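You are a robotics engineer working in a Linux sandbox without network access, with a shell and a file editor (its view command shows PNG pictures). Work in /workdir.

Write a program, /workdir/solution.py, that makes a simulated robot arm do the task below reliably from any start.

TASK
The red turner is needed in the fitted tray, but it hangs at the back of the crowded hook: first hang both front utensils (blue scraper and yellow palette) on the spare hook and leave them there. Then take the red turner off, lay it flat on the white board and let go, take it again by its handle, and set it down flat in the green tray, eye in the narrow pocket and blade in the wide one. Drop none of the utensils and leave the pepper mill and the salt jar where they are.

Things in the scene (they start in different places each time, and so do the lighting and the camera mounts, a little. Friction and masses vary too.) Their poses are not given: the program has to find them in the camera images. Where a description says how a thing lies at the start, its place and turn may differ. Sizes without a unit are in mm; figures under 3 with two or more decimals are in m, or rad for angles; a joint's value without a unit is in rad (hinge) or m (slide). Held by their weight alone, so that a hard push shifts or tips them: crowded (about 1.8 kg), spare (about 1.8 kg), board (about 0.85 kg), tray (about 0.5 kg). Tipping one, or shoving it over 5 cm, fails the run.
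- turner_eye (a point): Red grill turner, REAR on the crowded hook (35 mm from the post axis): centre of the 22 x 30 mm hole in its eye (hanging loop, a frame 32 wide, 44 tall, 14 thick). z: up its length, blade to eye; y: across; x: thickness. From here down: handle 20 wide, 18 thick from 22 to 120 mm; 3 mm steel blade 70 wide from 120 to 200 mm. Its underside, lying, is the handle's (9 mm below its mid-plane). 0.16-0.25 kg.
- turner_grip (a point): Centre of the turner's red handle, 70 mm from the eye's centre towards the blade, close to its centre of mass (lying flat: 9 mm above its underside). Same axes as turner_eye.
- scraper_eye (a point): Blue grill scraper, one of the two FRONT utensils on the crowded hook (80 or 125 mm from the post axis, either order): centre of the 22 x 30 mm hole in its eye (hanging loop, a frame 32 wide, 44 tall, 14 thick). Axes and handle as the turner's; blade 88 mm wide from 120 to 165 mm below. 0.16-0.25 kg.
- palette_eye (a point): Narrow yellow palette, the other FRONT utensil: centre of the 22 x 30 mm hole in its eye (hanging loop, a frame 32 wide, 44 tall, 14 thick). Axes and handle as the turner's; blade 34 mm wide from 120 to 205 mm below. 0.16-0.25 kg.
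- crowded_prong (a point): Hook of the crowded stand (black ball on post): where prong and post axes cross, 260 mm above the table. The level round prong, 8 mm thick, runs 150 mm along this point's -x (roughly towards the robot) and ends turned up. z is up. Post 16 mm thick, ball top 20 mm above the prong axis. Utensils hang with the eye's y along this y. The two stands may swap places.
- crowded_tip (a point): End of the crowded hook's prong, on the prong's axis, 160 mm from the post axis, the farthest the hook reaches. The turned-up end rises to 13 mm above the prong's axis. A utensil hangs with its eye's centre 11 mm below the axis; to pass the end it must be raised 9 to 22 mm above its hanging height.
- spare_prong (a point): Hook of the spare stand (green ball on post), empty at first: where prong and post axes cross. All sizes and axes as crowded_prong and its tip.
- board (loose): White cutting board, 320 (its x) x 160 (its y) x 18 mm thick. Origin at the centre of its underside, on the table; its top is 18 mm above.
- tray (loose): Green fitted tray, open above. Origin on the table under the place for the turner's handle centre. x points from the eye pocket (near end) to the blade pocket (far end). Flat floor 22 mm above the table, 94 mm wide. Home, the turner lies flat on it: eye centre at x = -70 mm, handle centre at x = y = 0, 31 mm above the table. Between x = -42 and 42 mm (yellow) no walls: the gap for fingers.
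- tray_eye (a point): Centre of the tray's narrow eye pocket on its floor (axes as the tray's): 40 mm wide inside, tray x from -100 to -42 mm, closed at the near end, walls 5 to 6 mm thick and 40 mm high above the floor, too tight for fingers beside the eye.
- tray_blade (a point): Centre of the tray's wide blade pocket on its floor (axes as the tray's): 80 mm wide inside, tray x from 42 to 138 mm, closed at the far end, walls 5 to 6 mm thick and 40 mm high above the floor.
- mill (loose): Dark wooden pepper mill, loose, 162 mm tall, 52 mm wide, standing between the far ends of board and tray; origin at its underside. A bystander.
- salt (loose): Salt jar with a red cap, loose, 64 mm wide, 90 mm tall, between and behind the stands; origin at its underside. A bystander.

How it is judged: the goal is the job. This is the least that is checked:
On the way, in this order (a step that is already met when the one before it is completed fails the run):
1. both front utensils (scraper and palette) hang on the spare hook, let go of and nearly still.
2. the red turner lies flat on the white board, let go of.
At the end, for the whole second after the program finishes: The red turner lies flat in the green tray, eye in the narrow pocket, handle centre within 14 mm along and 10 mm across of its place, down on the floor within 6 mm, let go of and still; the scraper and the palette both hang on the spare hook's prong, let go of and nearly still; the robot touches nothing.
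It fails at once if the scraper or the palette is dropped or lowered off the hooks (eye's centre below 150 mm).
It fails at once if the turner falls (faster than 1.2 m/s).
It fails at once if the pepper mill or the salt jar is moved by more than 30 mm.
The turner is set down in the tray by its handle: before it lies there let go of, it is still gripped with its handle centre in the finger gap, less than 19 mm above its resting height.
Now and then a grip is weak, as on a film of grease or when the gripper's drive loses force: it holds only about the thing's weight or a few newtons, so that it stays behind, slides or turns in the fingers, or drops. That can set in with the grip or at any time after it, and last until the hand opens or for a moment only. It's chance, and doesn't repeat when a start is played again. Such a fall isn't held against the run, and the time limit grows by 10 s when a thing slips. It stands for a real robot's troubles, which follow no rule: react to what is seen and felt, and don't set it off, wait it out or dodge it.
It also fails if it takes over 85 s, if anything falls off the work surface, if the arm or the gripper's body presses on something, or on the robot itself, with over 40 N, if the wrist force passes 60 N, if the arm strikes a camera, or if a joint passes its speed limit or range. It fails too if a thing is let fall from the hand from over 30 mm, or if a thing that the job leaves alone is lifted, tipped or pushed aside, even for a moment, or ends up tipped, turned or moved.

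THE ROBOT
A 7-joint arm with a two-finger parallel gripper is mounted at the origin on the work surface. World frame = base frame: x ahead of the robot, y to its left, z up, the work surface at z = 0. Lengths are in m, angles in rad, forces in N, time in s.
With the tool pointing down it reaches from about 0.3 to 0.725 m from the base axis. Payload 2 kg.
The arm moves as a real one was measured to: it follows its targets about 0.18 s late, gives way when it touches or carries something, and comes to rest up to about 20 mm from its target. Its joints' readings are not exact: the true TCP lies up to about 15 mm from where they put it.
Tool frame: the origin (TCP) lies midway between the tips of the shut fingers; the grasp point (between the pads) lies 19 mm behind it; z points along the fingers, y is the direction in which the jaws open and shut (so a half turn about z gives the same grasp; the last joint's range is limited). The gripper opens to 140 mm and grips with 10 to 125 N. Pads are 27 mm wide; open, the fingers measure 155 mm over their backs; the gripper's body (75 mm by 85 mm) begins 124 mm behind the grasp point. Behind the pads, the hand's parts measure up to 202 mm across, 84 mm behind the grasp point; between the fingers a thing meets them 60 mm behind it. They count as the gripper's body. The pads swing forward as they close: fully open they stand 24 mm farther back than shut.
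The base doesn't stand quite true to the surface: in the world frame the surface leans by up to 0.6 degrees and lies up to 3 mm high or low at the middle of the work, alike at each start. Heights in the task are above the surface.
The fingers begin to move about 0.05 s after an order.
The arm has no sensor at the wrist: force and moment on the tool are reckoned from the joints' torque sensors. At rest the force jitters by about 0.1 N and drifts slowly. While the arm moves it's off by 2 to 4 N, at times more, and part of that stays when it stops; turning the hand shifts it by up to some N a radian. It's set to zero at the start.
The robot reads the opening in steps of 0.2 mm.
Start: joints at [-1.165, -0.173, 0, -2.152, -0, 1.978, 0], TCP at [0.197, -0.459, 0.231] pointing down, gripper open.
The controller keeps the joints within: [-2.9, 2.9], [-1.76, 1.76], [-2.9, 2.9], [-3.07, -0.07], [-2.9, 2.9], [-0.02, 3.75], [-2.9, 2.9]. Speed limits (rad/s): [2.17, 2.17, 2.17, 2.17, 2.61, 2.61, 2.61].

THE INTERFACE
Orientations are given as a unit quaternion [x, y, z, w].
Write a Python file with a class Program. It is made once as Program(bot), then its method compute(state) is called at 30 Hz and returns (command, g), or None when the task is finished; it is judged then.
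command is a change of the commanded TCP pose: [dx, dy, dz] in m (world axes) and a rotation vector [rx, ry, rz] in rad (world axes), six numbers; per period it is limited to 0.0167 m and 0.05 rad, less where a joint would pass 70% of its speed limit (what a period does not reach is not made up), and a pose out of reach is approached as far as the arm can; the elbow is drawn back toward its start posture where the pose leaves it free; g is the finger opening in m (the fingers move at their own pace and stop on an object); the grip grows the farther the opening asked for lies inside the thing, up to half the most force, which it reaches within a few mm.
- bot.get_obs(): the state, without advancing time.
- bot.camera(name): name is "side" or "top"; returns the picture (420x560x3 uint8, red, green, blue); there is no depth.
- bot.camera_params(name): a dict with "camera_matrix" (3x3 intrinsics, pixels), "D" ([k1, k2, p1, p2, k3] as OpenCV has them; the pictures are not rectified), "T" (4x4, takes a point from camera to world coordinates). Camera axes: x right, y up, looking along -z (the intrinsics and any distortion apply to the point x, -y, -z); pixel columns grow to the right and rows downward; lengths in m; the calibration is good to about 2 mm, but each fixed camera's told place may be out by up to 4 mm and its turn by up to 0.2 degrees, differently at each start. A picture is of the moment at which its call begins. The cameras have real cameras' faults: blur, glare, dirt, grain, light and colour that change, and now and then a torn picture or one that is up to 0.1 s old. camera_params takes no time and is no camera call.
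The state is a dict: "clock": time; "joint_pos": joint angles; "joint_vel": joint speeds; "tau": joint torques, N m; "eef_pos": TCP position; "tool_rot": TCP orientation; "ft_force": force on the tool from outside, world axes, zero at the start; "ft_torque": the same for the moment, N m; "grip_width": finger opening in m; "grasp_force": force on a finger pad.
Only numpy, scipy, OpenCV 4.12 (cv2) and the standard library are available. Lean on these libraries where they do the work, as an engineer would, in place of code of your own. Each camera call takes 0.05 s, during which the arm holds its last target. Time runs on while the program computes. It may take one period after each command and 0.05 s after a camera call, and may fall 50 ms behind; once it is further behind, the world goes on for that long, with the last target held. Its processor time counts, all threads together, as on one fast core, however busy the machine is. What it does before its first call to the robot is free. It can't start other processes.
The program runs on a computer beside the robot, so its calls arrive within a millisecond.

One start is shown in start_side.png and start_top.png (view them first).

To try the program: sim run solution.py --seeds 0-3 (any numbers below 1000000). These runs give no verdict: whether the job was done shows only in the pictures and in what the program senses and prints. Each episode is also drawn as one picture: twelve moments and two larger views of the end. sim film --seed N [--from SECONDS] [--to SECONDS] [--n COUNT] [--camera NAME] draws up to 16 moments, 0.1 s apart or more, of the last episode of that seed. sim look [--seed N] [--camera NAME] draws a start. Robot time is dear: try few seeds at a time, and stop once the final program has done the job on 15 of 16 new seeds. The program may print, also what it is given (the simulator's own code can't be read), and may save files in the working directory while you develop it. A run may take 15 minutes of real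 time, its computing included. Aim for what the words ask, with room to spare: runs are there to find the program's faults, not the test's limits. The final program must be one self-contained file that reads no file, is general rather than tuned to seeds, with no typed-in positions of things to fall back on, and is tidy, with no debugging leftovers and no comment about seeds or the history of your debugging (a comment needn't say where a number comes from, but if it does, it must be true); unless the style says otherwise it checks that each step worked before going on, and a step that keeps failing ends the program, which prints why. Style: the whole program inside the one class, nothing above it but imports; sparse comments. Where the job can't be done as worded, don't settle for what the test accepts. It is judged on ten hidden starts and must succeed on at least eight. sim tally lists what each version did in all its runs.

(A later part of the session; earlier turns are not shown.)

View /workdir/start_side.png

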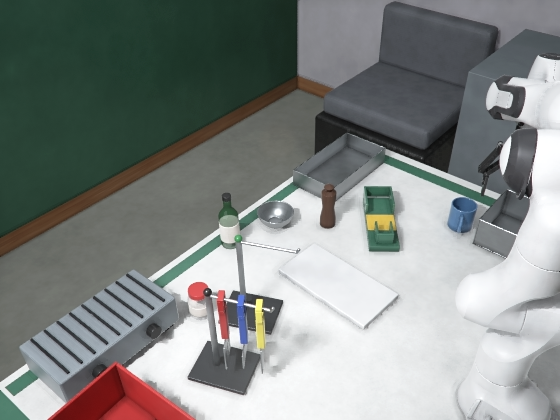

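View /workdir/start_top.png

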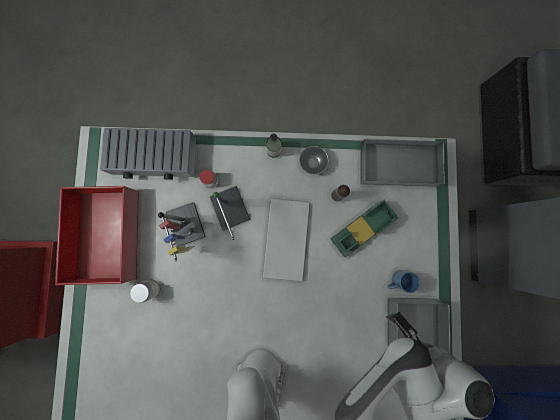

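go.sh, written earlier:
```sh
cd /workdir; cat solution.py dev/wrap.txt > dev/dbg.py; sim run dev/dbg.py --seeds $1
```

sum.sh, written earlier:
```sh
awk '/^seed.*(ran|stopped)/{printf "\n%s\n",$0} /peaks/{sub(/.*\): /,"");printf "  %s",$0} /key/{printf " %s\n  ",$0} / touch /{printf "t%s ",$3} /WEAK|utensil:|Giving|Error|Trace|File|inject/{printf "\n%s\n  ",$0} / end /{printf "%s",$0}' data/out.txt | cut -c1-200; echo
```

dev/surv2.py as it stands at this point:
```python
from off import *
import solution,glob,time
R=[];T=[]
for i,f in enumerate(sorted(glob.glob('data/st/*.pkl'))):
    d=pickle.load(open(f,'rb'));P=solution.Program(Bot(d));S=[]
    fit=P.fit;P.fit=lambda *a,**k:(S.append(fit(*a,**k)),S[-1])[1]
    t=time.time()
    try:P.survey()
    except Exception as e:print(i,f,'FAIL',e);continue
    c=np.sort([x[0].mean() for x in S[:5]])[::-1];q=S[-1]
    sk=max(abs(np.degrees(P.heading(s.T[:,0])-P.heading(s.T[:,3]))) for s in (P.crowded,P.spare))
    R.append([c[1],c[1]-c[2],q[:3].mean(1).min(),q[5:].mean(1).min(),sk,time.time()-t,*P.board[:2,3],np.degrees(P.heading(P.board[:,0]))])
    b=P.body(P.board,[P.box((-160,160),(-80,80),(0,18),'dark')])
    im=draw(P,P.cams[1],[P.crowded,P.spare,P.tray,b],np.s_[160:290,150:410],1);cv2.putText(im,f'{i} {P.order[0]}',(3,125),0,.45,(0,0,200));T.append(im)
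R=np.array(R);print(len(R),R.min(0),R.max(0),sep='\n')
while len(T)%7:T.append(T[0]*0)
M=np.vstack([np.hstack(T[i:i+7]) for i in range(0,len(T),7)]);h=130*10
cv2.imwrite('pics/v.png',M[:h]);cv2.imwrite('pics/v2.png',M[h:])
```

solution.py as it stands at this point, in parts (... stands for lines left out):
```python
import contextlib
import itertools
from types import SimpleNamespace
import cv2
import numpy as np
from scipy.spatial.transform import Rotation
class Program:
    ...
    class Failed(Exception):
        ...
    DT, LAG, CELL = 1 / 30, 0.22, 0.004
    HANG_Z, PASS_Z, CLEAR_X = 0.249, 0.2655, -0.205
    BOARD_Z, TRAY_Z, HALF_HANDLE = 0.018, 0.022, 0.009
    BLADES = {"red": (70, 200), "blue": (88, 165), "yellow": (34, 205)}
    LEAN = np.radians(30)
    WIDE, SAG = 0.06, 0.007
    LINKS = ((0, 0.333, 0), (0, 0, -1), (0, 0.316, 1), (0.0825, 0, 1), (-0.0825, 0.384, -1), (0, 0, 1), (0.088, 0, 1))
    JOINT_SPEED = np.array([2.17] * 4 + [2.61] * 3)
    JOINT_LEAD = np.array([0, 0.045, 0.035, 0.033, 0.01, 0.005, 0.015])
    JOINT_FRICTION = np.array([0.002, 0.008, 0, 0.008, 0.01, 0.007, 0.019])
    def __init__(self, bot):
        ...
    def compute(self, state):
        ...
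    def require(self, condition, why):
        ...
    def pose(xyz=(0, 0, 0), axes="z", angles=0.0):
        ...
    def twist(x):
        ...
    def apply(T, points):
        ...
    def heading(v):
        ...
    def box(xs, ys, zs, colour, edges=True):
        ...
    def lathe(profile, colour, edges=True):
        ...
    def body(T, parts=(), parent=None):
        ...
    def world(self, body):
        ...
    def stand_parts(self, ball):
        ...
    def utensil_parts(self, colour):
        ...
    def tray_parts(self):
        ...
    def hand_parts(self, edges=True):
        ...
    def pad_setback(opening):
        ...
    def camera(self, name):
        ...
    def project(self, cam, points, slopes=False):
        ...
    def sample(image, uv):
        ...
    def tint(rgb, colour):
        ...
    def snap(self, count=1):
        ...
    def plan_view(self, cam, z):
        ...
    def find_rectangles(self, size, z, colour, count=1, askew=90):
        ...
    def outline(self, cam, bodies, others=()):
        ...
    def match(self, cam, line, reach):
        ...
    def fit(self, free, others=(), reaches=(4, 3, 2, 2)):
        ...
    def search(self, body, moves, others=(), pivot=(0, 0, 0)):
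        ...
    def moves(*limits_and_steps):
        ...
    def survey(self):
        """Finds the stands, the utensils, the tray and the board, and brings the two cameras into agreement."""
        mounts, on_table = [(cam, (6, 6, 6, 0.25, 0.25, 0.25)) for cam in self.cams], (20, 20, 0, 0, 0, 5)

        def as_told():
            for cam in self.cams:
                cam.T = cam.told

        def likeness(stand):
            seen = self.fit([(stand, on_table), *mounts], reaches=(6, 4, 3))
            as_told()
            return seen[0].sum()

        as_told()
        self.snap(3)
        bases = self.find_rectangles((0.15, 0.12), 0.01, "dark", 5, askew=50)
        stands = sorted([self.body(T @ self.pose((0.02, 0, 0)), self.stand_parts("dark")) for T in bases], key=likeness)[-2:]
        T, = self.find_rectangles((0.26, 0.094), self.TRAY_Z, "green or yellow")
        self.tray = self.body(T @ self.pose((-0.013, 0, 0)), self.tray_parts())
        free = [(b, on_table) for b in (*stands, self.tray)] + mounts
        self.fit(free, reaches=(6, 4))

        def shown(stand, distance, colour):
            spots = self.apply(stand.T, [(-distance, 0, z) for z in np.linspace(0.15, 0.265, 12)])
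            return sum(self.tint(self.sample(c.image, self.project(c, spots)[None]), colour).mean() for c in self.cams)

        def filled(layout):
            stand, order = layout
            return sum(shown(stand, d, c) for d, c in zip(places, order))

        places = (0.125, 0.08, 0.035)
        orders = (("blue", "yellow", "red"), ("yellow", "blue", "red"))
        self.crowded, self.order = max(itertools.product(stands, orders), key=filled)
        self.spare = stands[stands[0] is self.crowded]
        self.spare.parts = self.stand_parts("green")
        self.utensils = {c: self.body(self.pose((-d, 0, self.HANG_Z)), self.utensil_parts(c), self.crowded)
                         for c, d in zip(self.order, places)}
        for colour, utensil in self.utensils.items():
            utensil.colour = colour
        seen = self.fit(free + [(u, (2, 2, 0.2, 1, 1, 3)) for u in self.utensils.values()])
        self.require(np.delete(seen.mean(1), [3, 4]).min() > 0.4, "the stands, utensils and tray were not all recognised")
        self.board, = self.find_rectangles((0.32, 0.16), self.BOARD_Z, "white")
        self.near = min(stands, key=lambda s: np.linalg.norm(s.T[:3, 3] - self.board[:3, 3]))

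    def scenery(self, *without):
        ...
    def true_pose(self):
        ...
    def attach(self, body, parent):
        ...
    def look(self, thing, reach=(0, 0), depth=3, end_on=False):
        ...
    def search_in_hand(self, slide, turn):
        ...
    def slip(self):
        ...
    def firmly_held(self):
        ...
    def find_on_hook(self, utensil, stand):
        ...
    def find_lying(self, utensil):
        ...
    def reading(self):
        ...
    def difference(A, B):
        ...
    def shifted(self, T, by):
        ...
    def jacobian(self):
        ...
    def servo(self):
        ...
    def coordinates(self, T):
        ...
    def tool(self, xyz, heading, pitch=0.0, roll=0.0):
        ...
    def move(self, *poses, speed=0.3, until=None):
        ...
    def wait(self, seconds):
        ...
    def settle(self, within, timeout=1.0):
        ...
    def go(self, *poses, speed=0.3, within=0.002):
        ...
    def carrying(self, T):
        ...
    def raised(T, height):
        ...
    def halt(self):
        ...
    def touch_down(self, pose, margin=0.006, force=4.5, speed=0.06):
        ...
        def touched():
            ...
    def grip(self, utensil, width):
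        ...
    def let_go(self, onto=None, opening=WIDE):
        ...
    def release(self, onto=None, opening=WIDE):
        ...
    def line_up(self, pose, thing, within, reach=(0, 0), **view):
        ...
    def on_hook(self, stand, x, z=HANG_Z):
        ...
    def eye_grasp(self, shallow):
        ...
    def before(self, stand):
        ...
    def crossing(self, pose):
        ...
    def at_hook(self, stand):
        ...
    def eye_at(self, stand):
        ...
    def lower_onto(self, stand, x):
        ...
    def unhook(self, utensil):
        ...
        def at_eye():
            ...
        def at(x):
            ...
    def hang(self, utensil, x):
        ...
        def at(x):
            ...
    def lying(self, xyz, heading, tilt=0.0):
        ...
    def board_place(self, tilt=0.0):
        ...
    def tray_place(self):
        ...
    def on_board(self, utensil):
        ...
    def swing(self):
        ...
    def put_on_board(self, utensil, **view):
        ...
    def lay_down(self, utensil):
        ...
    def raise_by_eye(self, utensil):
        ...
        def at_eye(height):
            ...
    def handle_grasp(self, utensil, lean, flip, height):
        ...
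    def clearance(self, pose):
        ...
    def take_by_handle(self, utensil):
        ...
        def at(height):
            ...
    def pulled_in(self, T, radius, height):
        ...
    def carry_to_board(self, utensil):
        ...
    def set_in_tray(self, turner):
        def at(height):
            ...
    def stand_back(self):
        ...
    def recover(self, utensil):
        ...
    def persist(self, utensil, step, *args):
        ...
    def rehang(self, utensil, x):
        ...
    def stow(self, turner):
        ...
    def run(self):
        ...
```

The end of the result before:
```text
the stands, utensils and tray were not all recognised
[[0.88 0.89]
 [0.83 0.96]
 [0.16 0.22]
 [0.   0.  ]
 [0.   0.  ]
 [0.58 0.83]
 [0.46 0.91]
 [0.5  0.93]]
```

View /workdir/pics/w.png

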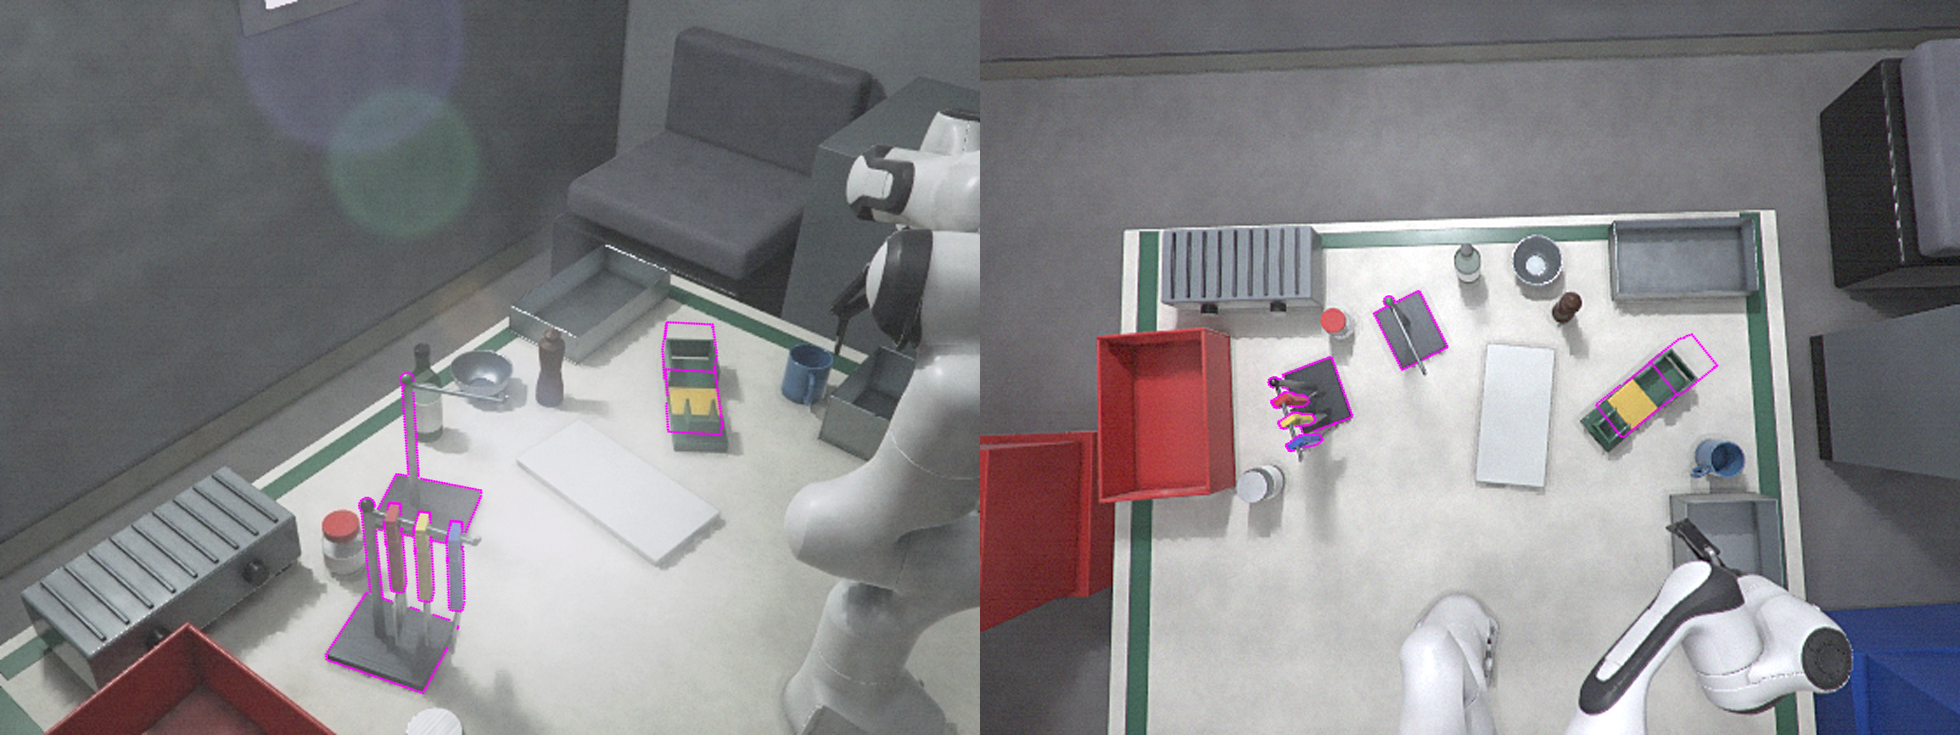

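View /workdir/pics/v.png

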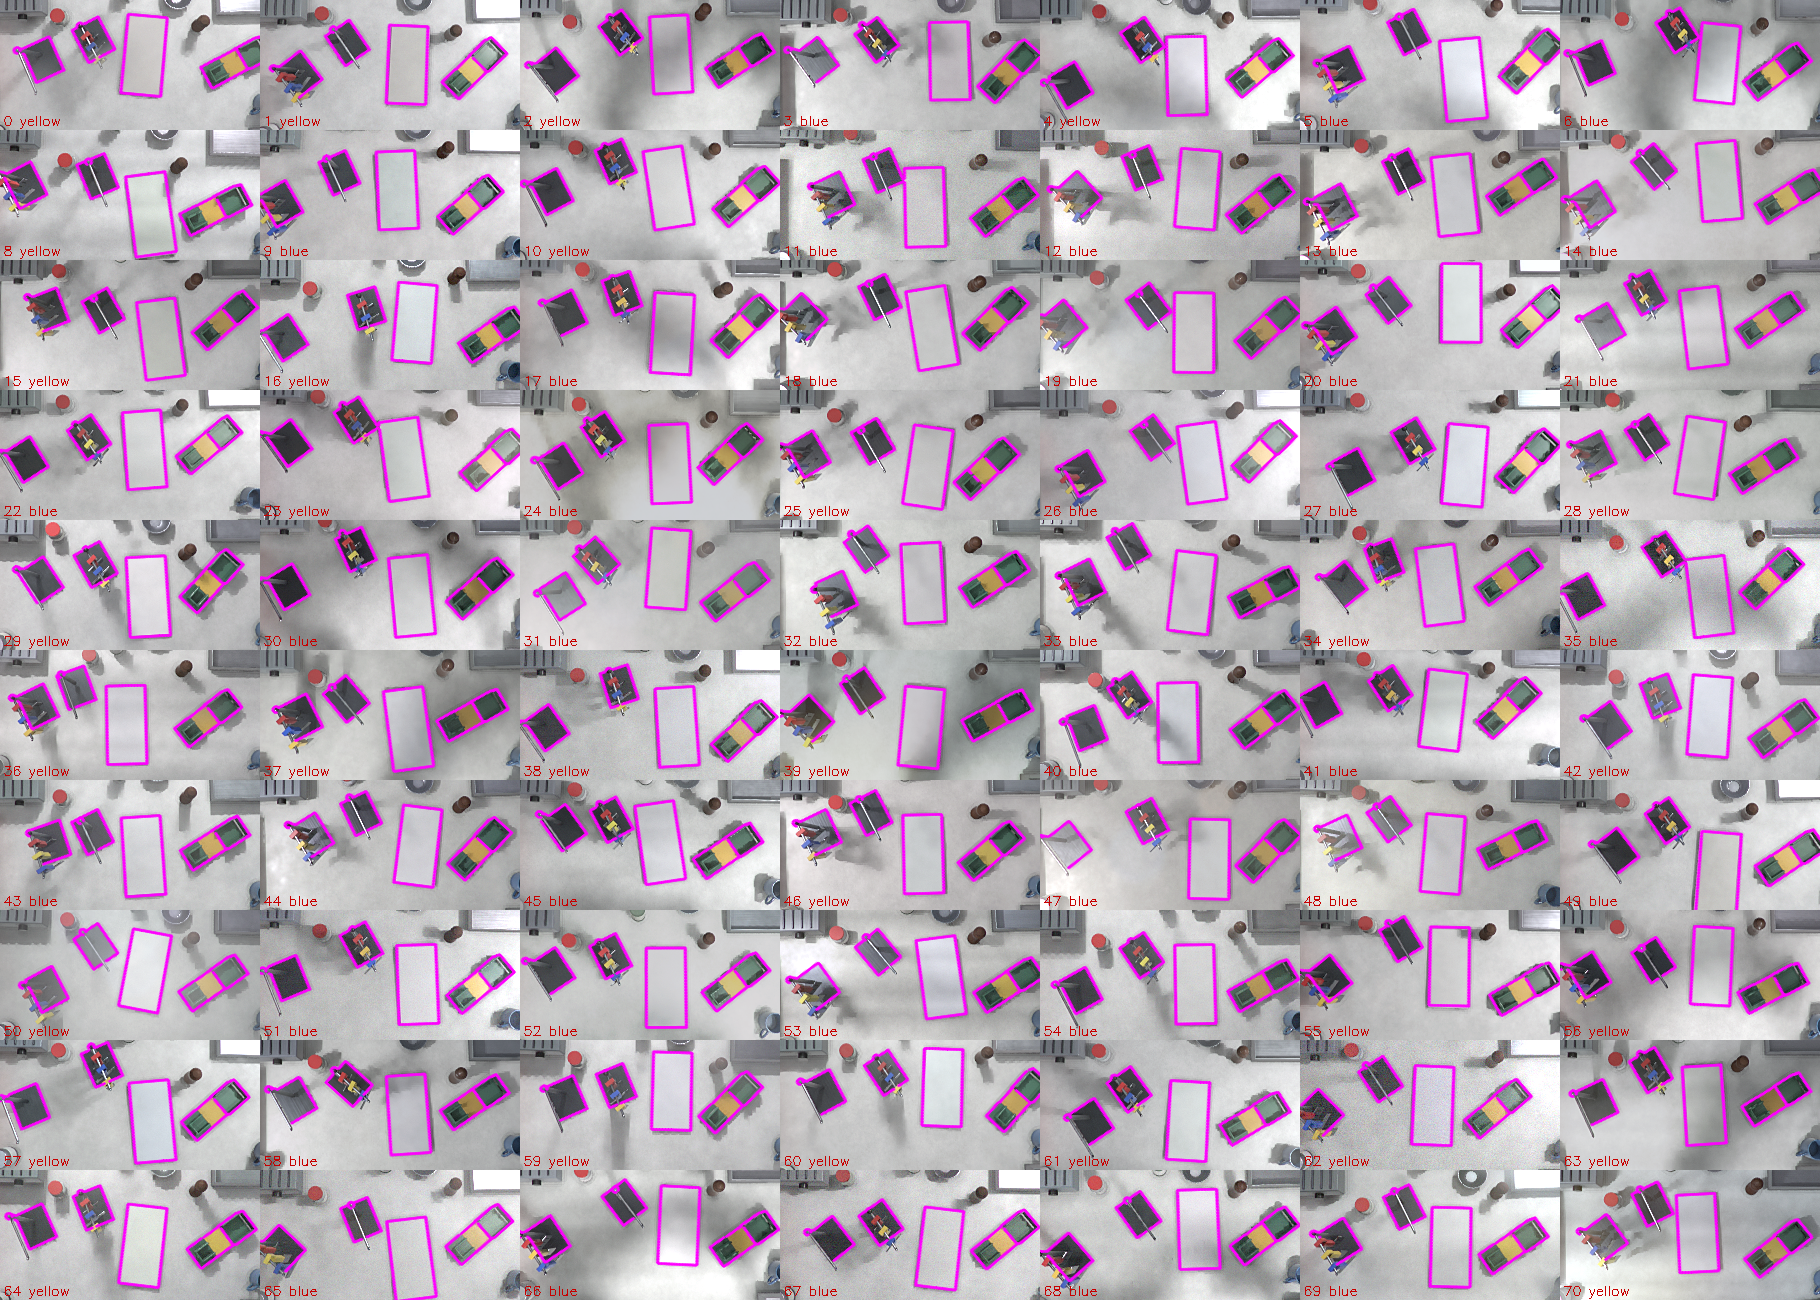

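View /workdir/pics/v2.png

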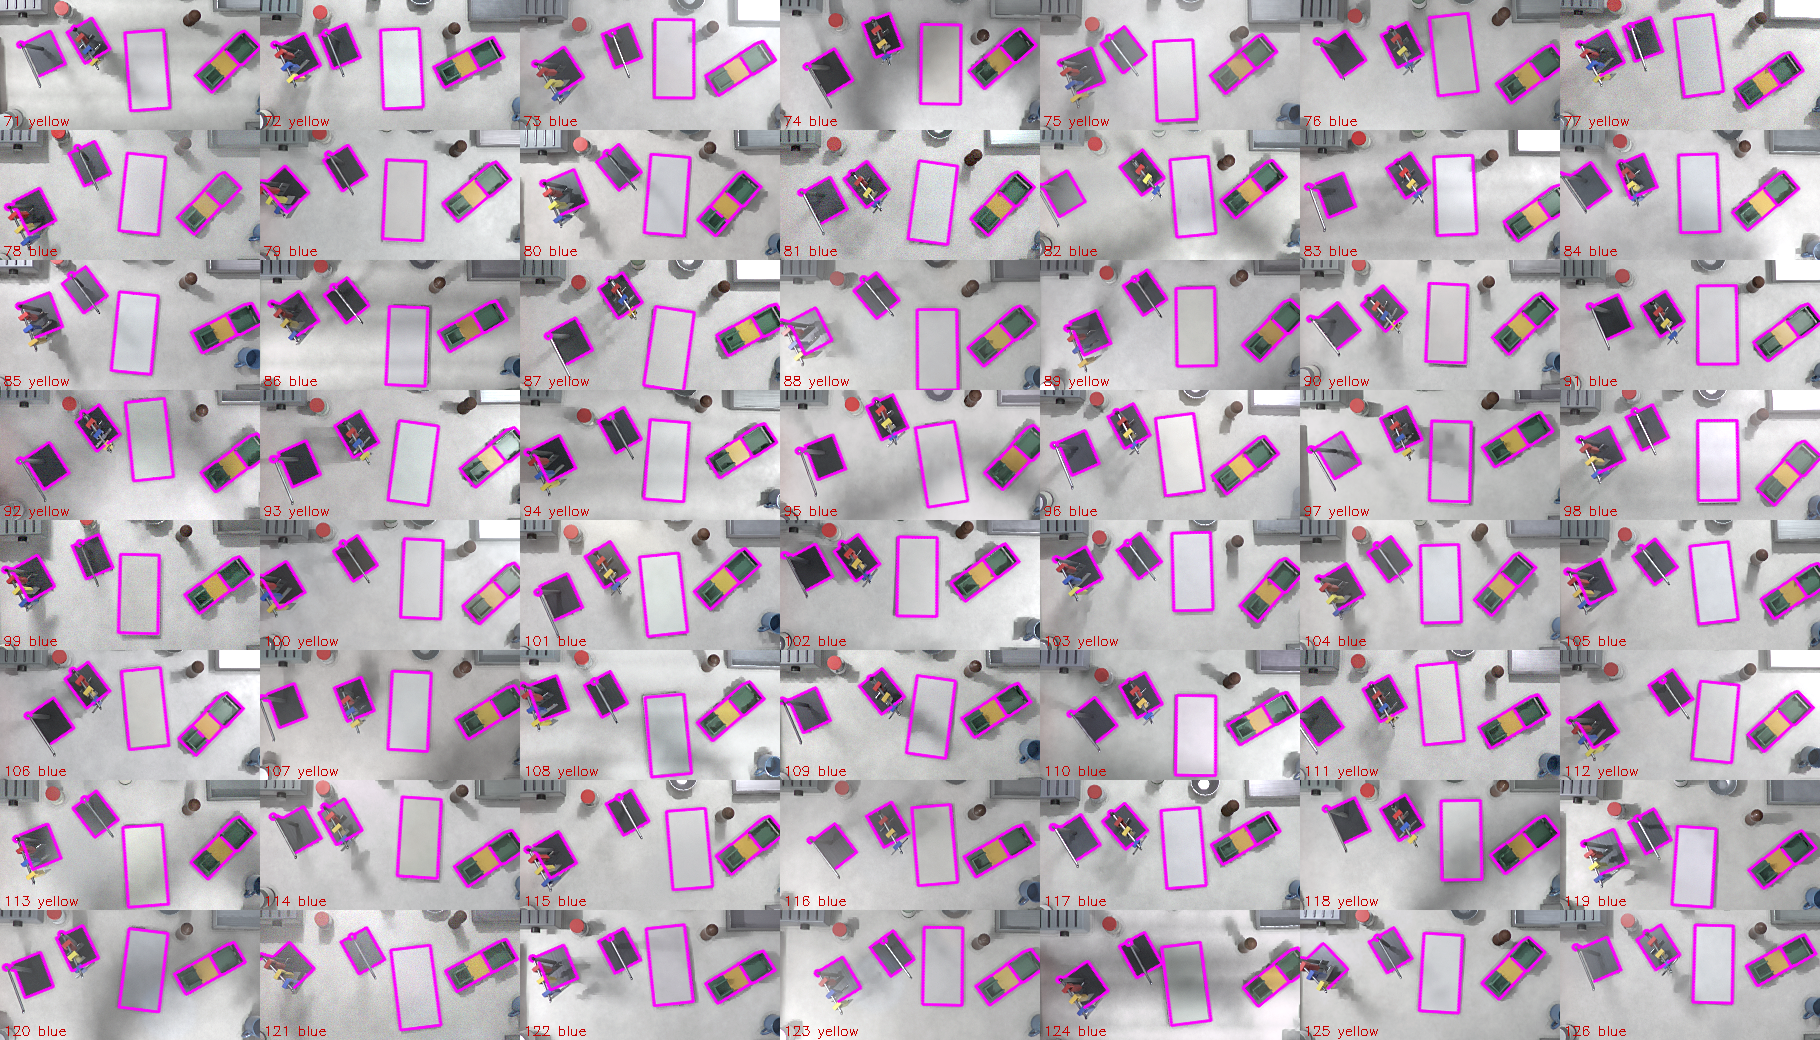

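```bash
cd /workdir && python3 - <<'E'
s=open('solution.py').read()
def rep(a,b):
    global s
    assert s.count(a)==1,a
    s=s.replace(a,b)
rep("""self.tray_parts())
        free =""","""self.tray_parts())
        self.search(self.tray, self.moves((96, 4), (9, 3), None, None, None, (6, 3)))
        free =""")
rep("np.delete(seen.mean(1), [3, 4]).min() > 0.4","np.delete(seen.max(1), [3, 4]).min() > 0.45")
open('solution.py','w').write(s)
E
sed -i 's/q\[:3\].mean(1).min(),q\[5:\].mean(1).min()/q[:3].max(1).min(),q[2].mean(),q[5:].max(1).min()/' dev/surv2.py; python3 dev/surv2.py
bash dev/go.sh 23 "[('hang/move',1.0),('lay_down/go/move',3.6)]" > data/out.txt 2>&1; bash dev/sum.sh; cat data/out.txt | cut -c1-190 | tail -45
```

```text
127
[ 0.66  0.22  0.71  0.64  0.74  8.55  0.49  0.47 -0.2  -9.  ]
[ 0.97  0.65  0.97  0.97  0.97 36.78  0.56  0.64 -0.06  9.  ]

seed 23: ran (66.92 s, 1.58 s of it while the program computed)
  {'wrist_N': 10.44, 'joint_speed': 0.69}     key 1.2207
  
    inject 13.04 persist/rehang/hang/move
  
     13.1 WEAK True 12 persist/rehang/hang/move
  
     13.3 WEAK False 61 persist/rehang/hang/move
  t20.7 t-0.1 
    inject 38.44 persist/stow/lay_down/go/move
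  
     38.5 WEAK True 18 persist/stow/lay_down/go/move
  
    red utensil: the utensil has left the fingers
  t3.3 
     47.5 WEAK False 63 persist/stow/carry_to_board/go/move
  t-4.8 t-2.1 t0.9     end 65.2167 [ 0.4 -0.5 30.4]

      0.0 #2 likeness<survey<run [85 93  0  0  0  0] 
      0.0 #3 likeness<survey<run [31 44  0  0  0  0] 
      0.0 #4 likeness<survey<run [11 34  0  0  0  0] 
      0.0 #5 survey<run<compute [85 94 87 94 86 94  0  0  0  0] 
      0.0 #6 survey<run<compute [85 96 89 96 86 95  0  0  0  0 92 80 93 85 94 83] 
      3.7 #7 look<unhook<rehang [89 83 91 88] off [ 2.4  3.2 -6.5] [ 0.1 -0.   0.2] blue [-124.3    0.5  249.1] [11.4 -0.1 -1. ]
      5.1 #8 look<line_up<unhook [73 43 84 88] off [ 1.   1.8 -6.6] [ 0. -0.  0.] blue [-123.     0.7  249.1] [13.3  0.6 -0.8]
      6.0 #9 look<line_up<unhook [70 57 84 86] off [ 0.4  1.6 -6.2] [ 0.  0. -0.] blue [-122.9    0.6  249.1] [13.1  0.7 -1. ]
      7.5 #10 look<unhook<rehang [72  0 79 64] off [ 1.8  1.3 -7.5] [0.  0.1 0.2] blue [  4.4  -0.  -15.7] [ -0.  -30.9 180. ]
     11.3 #11 look<line_up<hang [78 83 77 88] off [ 1.9 -0.4 -6.7] [0.1 0.1 0.3] blue [  6.7   0.  -16.7] [ -0.  -30.1 180. ]
     12.0 #12 look<line_up<hang [72 83 72 75] off [ 1.7 -0.6 -7.1] [0.1 0.1 0.3] blue [  5.8  -0.  -17.6] [ -0.  -30.7 180. ]
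    inject 13.04 persist/rehang/hang/move
     13.1 WEAK True 12 persist/rehang/hang/move
     13.3 WEAK False 61 persist/rehang/hang/move
     14.1 touch 20.7
     14.4 #13 look<lower_onto<hang [ 0 69 93 62] off [ -2.1  -0.4 -11.2] [ 0.2 -0.1  0.1] blue [13.4 -0.  -5.2] [ -0.  -29.4 180. ]
     15.9 #14 find_on_hook<hang<rehang [67 84]  blue [-77.5  -1.  249. ] [8.7 1.3 0.5]
     18.7 #15 look<line_up<unhook [80 40 88 86] off [ 1.   1.5 -6.2] [ 0.  -0.1 -0. ] yellow [-79.7  -0.  249. ] [ 8.7  0.4 -0.1]
     20.5 #16 look<unhook<rehang [66  0 80 53] off [ 1.2  2.  -6.6] [0.3 0.2 0.2] yellow [  5.9  -0.  -17.3] [ -0.  -30.7 180. ]
     24.2 #17 look<line_up<hang [74 83 72 73] off [ 1.9 -0.6 -7.3] [0.1 0.1 0.3] yellow [  7.4  -0.  -18. ] [ -0.  -30.3 180. ]
     25.0 #18 look<line_up<hang [81 83 75 80] off [ 2.  -1.  -7.6] [0.  0.  0.4] yellow [  6.8  -0.  -16.7] [ -0.  -30.5 180. ]
     27.1 touch -0.1
     28.3 #19 find_on_hook<hang<rehang [84 91]  yellow [-118.1    0.4  248.2] [ 8.2 -0.4  1.2]
     31.4 #20 look<line_up<unhook [74 40 85 88] off [ 0.6  0.3 -6. ] [-0.   0.1  0.1] red [-34.8  -0.2 249. ] [14.4  0.1 -0.2]
     33.5 #21 look<unhook<stow [66 40 80 50] off [ 1.3  3.1 -5.4] [-0.   0.1  0.2] red [  0.6   0.  -16.1] [ -0. -30. 180.]
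    inject 38.44 persist/stow/lay_down/go/move
     38.5 WEAK True 18 persist/stow/lay_down/go/move
    red utensil: the utensil has left the fingers
     41.9 #22 find_lying<recover<persist [88 96]  red [ 494.8 -208.6    9.2] [-1.6  0.9]
     41.9 #23 find_lying<recover<persist [62 36]  red [ 592.9 -217.5    7.1] [ 7.4 -0.7]
     45.8 touch 3.3
     47.0 #24 look<line_up<take_by_handle [75  0 94  0] off [ 5.4  2.7 -8.7] [0.2 0.  0.1] red [ 495.9 -209.1    9.2] [-1.6  0.9]
     47.5 WEAK False 63 persist/stow/carry_to_board/go/move
     50.3 #25 look<put_on_board<carry_to_board [82  0 95  0] off [ 3.7  4.  -8.7] [ 0.1 -0.1 -0.1] red [  5.4   0.  -74.8] [-0.   0.6]
     51.6 touch -4.8
     54.3 touch -2.1
     55.6 #26 look<line_up<take_by_handle [86  0 85  0] off [ 2.8  4.1 -6.7] [-0.   0.   0.2] red [ 467.4 -139.7   27. ] [-0. -0.]
     56.8 #27 look<set_in_tray<stow [81  0 93  0] off [ 2.7  4.5 -6.7] [ 0.1  0.  -0. ] red [  5.1   0.  -70. ] [ 0.  -0.2]
     59.6 #28 look<set_in_tray<stow [ 0  0 81  0] off [ 4.9  6.6 -6.7] [-0.  -0.  -0.1] red [  5.1  -0.  -70. ] [-0.  -0.2]
     61.2 #29 look<set_in_tray<stow [ 0  0 78  1] off [ 5.2  6.6 -6.7] [-0.1 -0.  -0.2] red [  5.1  -0.  -70. ] [-0.  -0.2]
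     63.5 touch 0.9
     65.2 #30 stow<persist<run [87 67]  red [ 455.7 -294.8   30.8] [0.  0.4]
    end 65.2167 [ 0.4 -0.5 30.4]
seed 23 drawn, picture: /workdir/pics/film_180_23.png
1 run
```

```bash
cd /workdir && python3 - <<'E'
import re
s=open('solution.py').read()
for n in re.findall(r'def (\w+)',s):
    if len(re.findall(r'\b'+n+r'\b',s))<2: print('unused',n)
for n in set(re.findall(r'self\.(\w+)',s)):
    if len(re.findall(r'\b'+n+r'\b',s))<2: print('once',n)
print(max(map(len,s.splitlines())),len(s.splitlines()))
E
grep -n "#\|print(" solution.py; python3 -m pyflakes solution.py 2>&1 | head; sim run solution.py --seeds 200-207
```

```text
unused __init__
unused compute
126 967
61:            print("Giving up:", why)
69:    # ---- shapes and frames
151:    # ---- pictures
288:        # Colour is smeared, so against the light table the brightness places the edge.
313:                # Glare and blur shrink a thing's outline all round; that is fitted too.
359:    # ---- looking
491:    # ---- moving
623:        # The pads centre the utensil and square it up.
648:    # ---- the hooks
734:    # ---- the board and the tray
860:            # Pulled in, the blade passes short of the pepper mill.
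881:    # ---- the job
923:                print(f"{utensil.colour} utensil: {why}")
seed 200: ran (58.88 s, 0.51 s of it while the program computed)
  peaks (forces smoothed over 0.04 s; joint_speed as a share of its limit): {'wrist_N': 5.62, 'joint_speed': 0.69}
seed 201: ran (57.58 s, 0.52 s of it while the program computed)
  peaks (forces smoothed over 0.04 s; joint_speed as a share of its limit): {'wrist_N': 10.26, 'joint_speed': 0.66}
seed 202: ran (58.11 s, 0.51 s of it while the program computed)
  peaks (forces smoothed over 0.04 s; joint_speed as a share of its limit): {'wrist_N': 7.64, 'joint_speed': 0.72}
seed 203: ran (65.15 s, 0.52 s of it while the program computed)
  peaks (forces smoothed over 0.04 s; joint_speed as a share of its limit): {'wrist_N': 7.61, 'joint_speed': 0.67}
  printed:
    red utensil: the turner is slipping in the fingers
seed 204: ran (55.77 s, 0.5 s of it while the program computed)
  peaks (forces smoothed over 0.04 s; joint_speed as a share of its limit): {'wrist_N': 8.22, 'joint_speed': 0.68}
seed 205: ran (59.78 s, 0.52 s of it while the program computed)
  peaks (forces smoothed over 0.04 s; joint_speed as a share of its limit): {'wrist_N': 9.42, 'joint_speed': 0.68}
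seed 206: ran (56.5 s, 0.5 s of it while the program computed)
  peaks (forces smoothed over 0.04 s; joint_speed as a share of its limit): {'wrist_N': 6.61, 'joint_speed': 0.72}
seed 207: ran (59.76 s, 0.49 s of it while the program computed)
  peaks (forces smoothed over 0.04 s; joint_speed as a share of its limit): {'wrist_N': 7.93, 'joint_speed': 0.7}
seed 200 drawn, picture: /workdir/pics/film_188_200.png
seed 201 drawn, picture: /workdir/pics/film_188_201.png
seed 202 drawn, picture: /workdir/pics/film_188_202.png
seed 203 drawn, picture: /workdir/pics/film_188_203.png
seed 204 drawn, picture: /workdir/pics/film_188_204.png
seed 205 drawn, picture: /workdir/pics/film_188_205.png
seed 206 drawn, picture: /workdir/pics/film_188_206.png
seed 207 drawn, picture: /workdir/pics/film_188_207.png
8 run
```

```bash
cd /workdir && sim run solution.py --seeds 208-215; sim tally | tail -2
```

View /workdir/pics/film_188_203.png

```text
seed 208: ran (62.18 s, 0.54 s of it while the program computed)
  peaks (forces smoothed over 0.04 s; joint_speed as a share of its limit): {'wrist_N': 6.24, 'joint_speed': 0.68}
seed 209: ran (63.75 s, 0.52 s of it while the program computed)
  peaks (forces smoothed over 0.04 s; joint_speed as a share of its limit): {'wrist_N': 5.85, 'joint_speed': 0.71}
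seed 210: ran (60.45 s, 0.52 s of it while the program computed)
  peaks (forces smoothed over 0.04 s; joint_speed as a share of its limit): {'wrist_N': 6.8, 'joint_speed': 0.69}
seed 211: ran (61.53 s, 0.5 s of it while the program computed)
  peaks (forces smoothed over 0.04 s; joint_speed as a share of its limit): {'wrist_N': 6.73, 'joint_speed': 0.67}
seed 212: ran (57.7 s, 0.53 s of it while the program computed)
  peaks (forces smoothed over 0.04 s; joint_speed as a share of its limit): {'wrist_N': 5.86, 'joint_speed': 0.69}
seed 213: ran (58.88 s, 0.52 s of it while the program computed)
  peaks (forces smoothed over 0.04 s; joint_speed as a share of its limit): {'wrist_N': 9.71, 'joint_speed': 0.68}
seed 214: ran (63.14 s, 0.51 s of it while the program computed)
  peaks (forces smoothed over 0.04 s; joint_speed as a share of its limit): {'wrist_N': 5.87, 'joint_speed': 0.68}
seed 215: ran (60.92 s, 0.48 s of it while the program computed)
  peaks (forces smoothed over 0.04 s; joint_speed as a share of its limit): {'wrist_N': 8.64, 'joint_speed': 0.68}
seed 208 drawn, picture: /workdir/pics/film_196_208.png
seed 209 drawn, picture: /workdir/pics/film_196_209.png
seed 210 drawn, picture: /workdir/pics/film_196_210.png
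seed 211 drawn, picture: /workdir/pics/film_196_211.png
seed 212 drawn, picture: /workdir/pics/film_196_212.png
seed 213 drawn, picture: /workdir/pics/film_196_213.png
seed 214 drawn, picture: /workdir/pics/film_196_214.png
seed 215 drawn, picture: /workdir/pics/film_196_215.png
8 run
version 18, dev/dbg.py: 1 runs, on seeds 23; peak wrist force 10 N, highest fall 102 mm, largest shift of a thing to be left alone 0 mm
version 19, solution.py as it stands: 16 runs, on seeds 200-215; peak wrist force 10 N, highest fall 2 mm, largest shift of a thing to be left alone 0 mm
```

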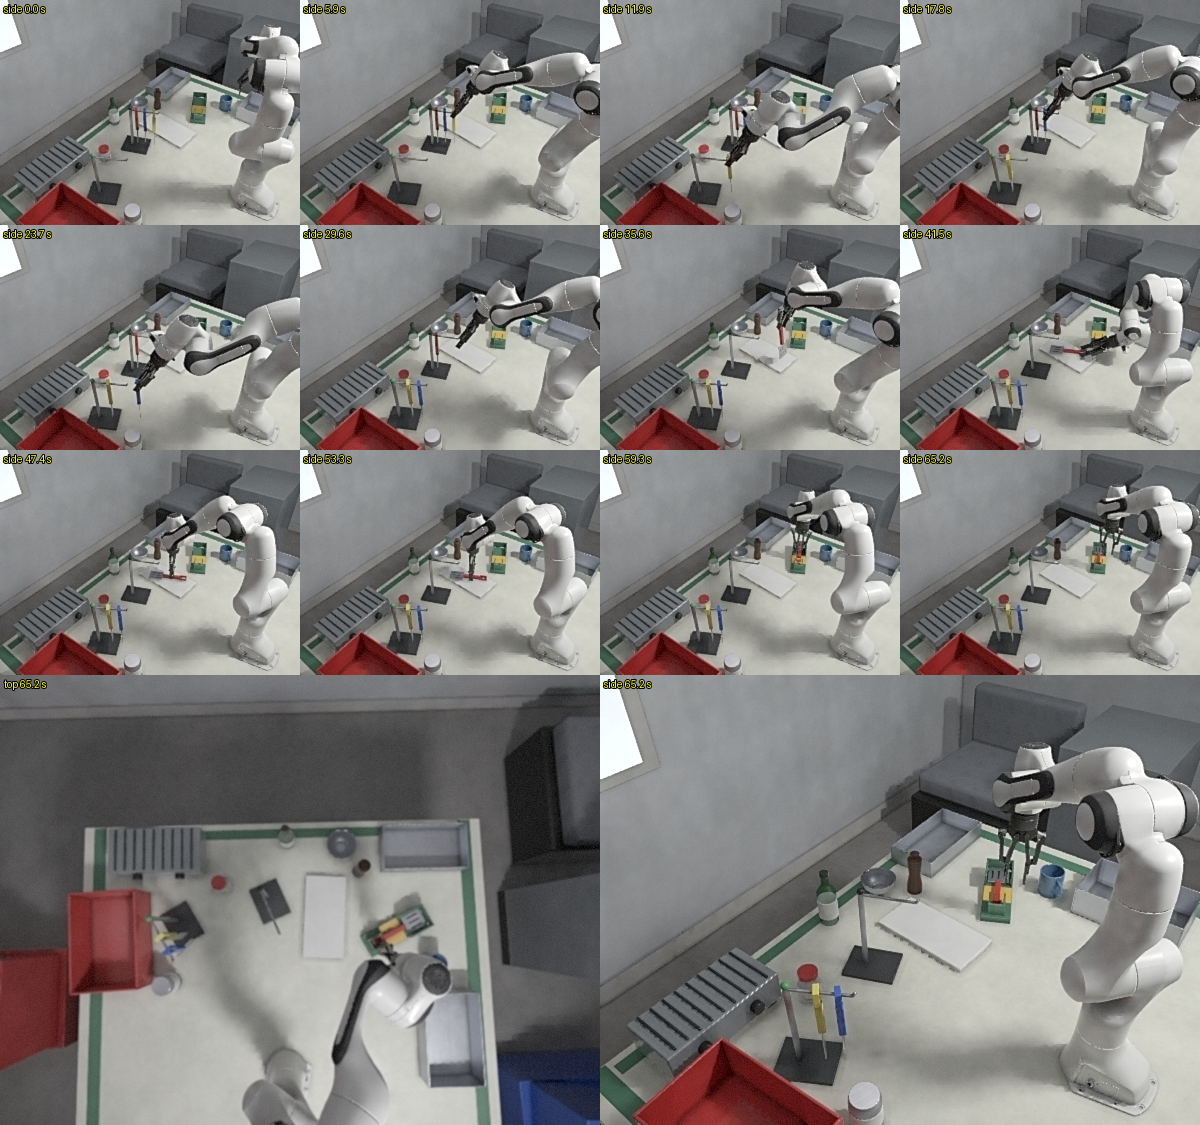

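```bash
cd /workdir && python3 - <<'E'
import cv2,glob,numpy as np
T=[]
for s in range(200,216):
    im=cv2.imread(glob.glob(f'pics/film_1[89][68]_{s}.png')[0])
    a=im[675+130:675+430,600+120:600+480]; t=im[675+150:675+330,130:490]
    x=cv2.resize(np.vstack([a,t]),None,fx=1.3,fy=1.3,interpolation=cv2.INTER_CUBIC); x=cv2.convertScaleAbs(x,alpha=215/np.percentile(x,90))
    cv2.putText(x,str(s),(4,20),0,.7,(0,0,255),2);T.append(x)
for k in (0,1): cv2.imwrite(f'pics/e{k}.png',np.vstack([np.hstack(T[8*k+i:8*k+i+4]) for i in (0,4)]))
E
```

View /workdir/pics/e0.png

View /workdir/pics/e1.png

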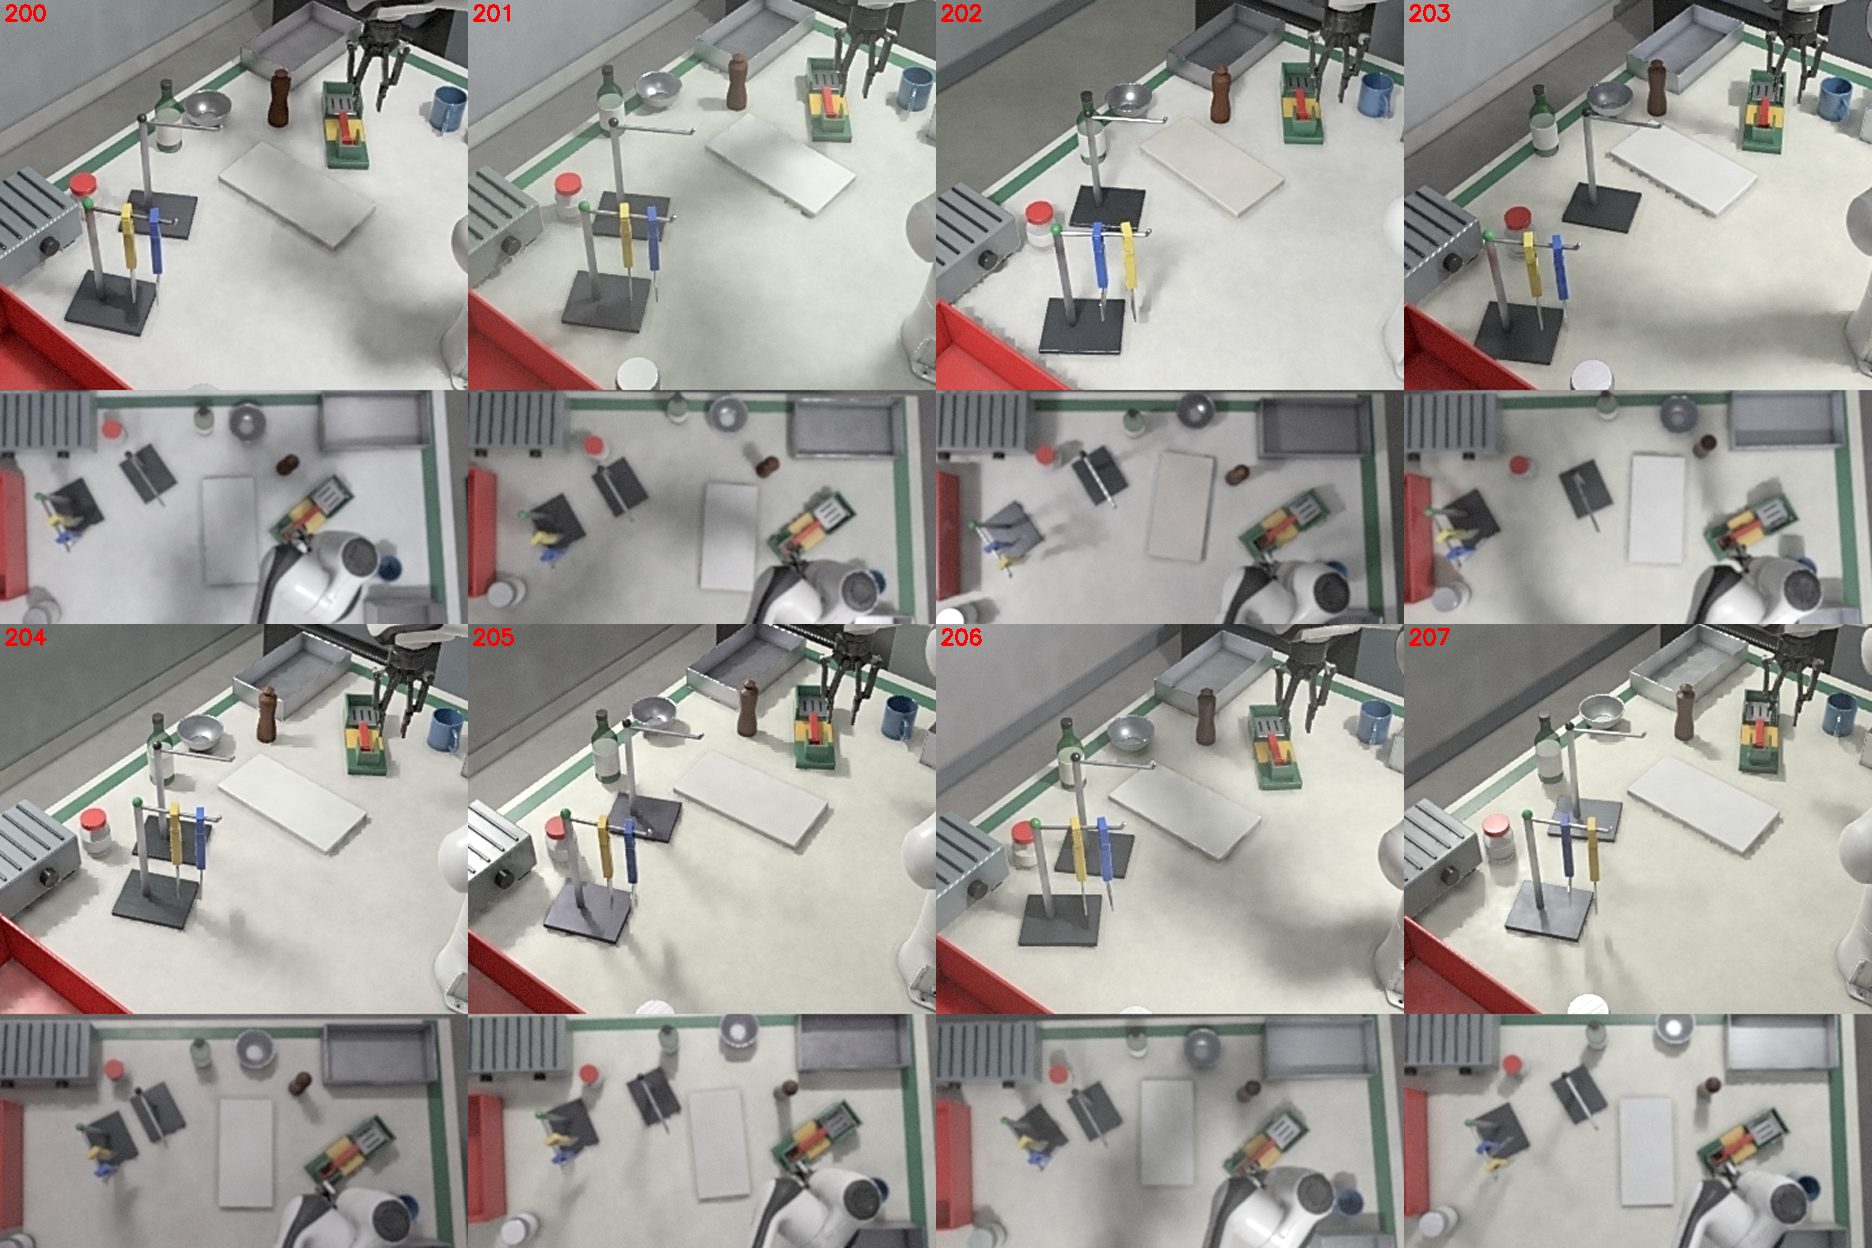

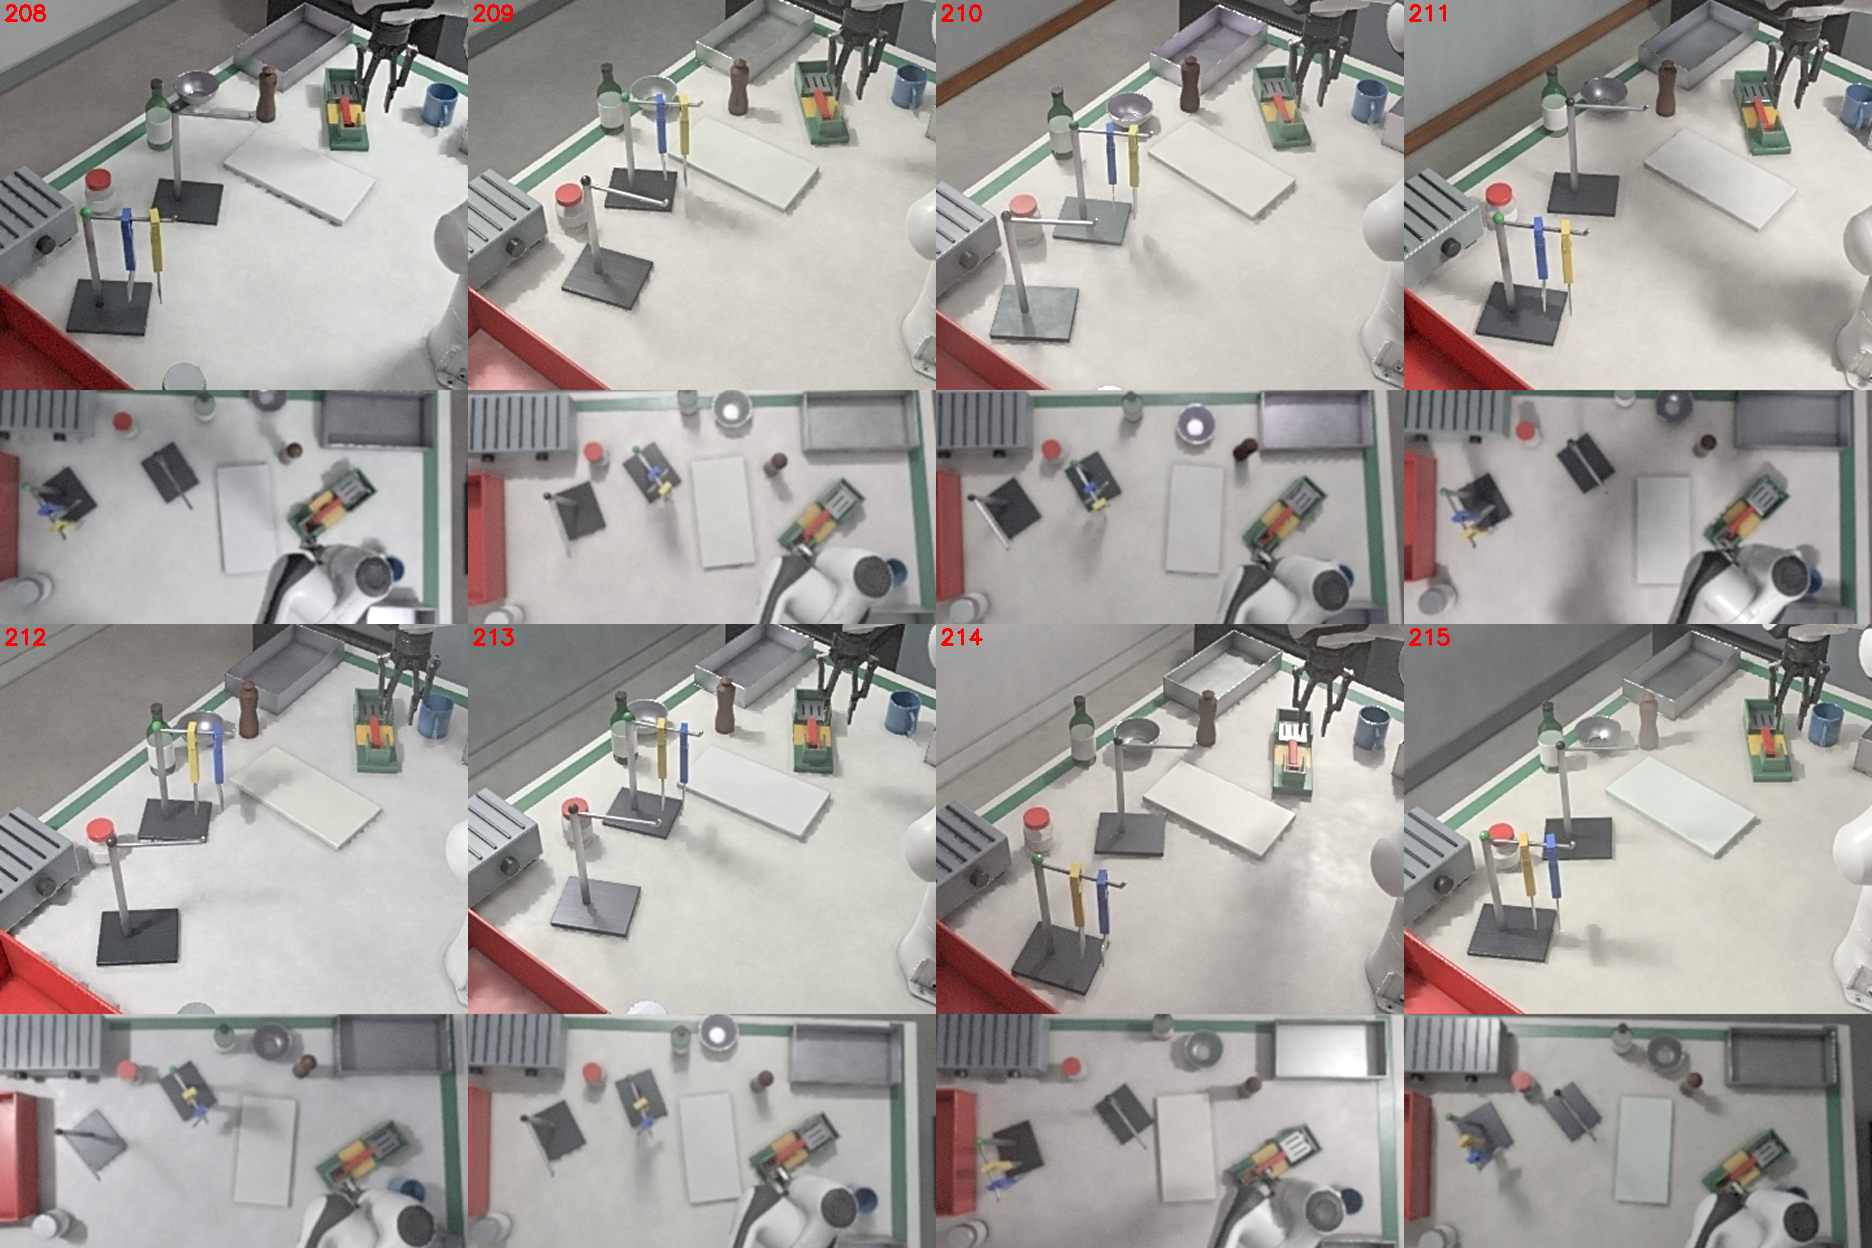

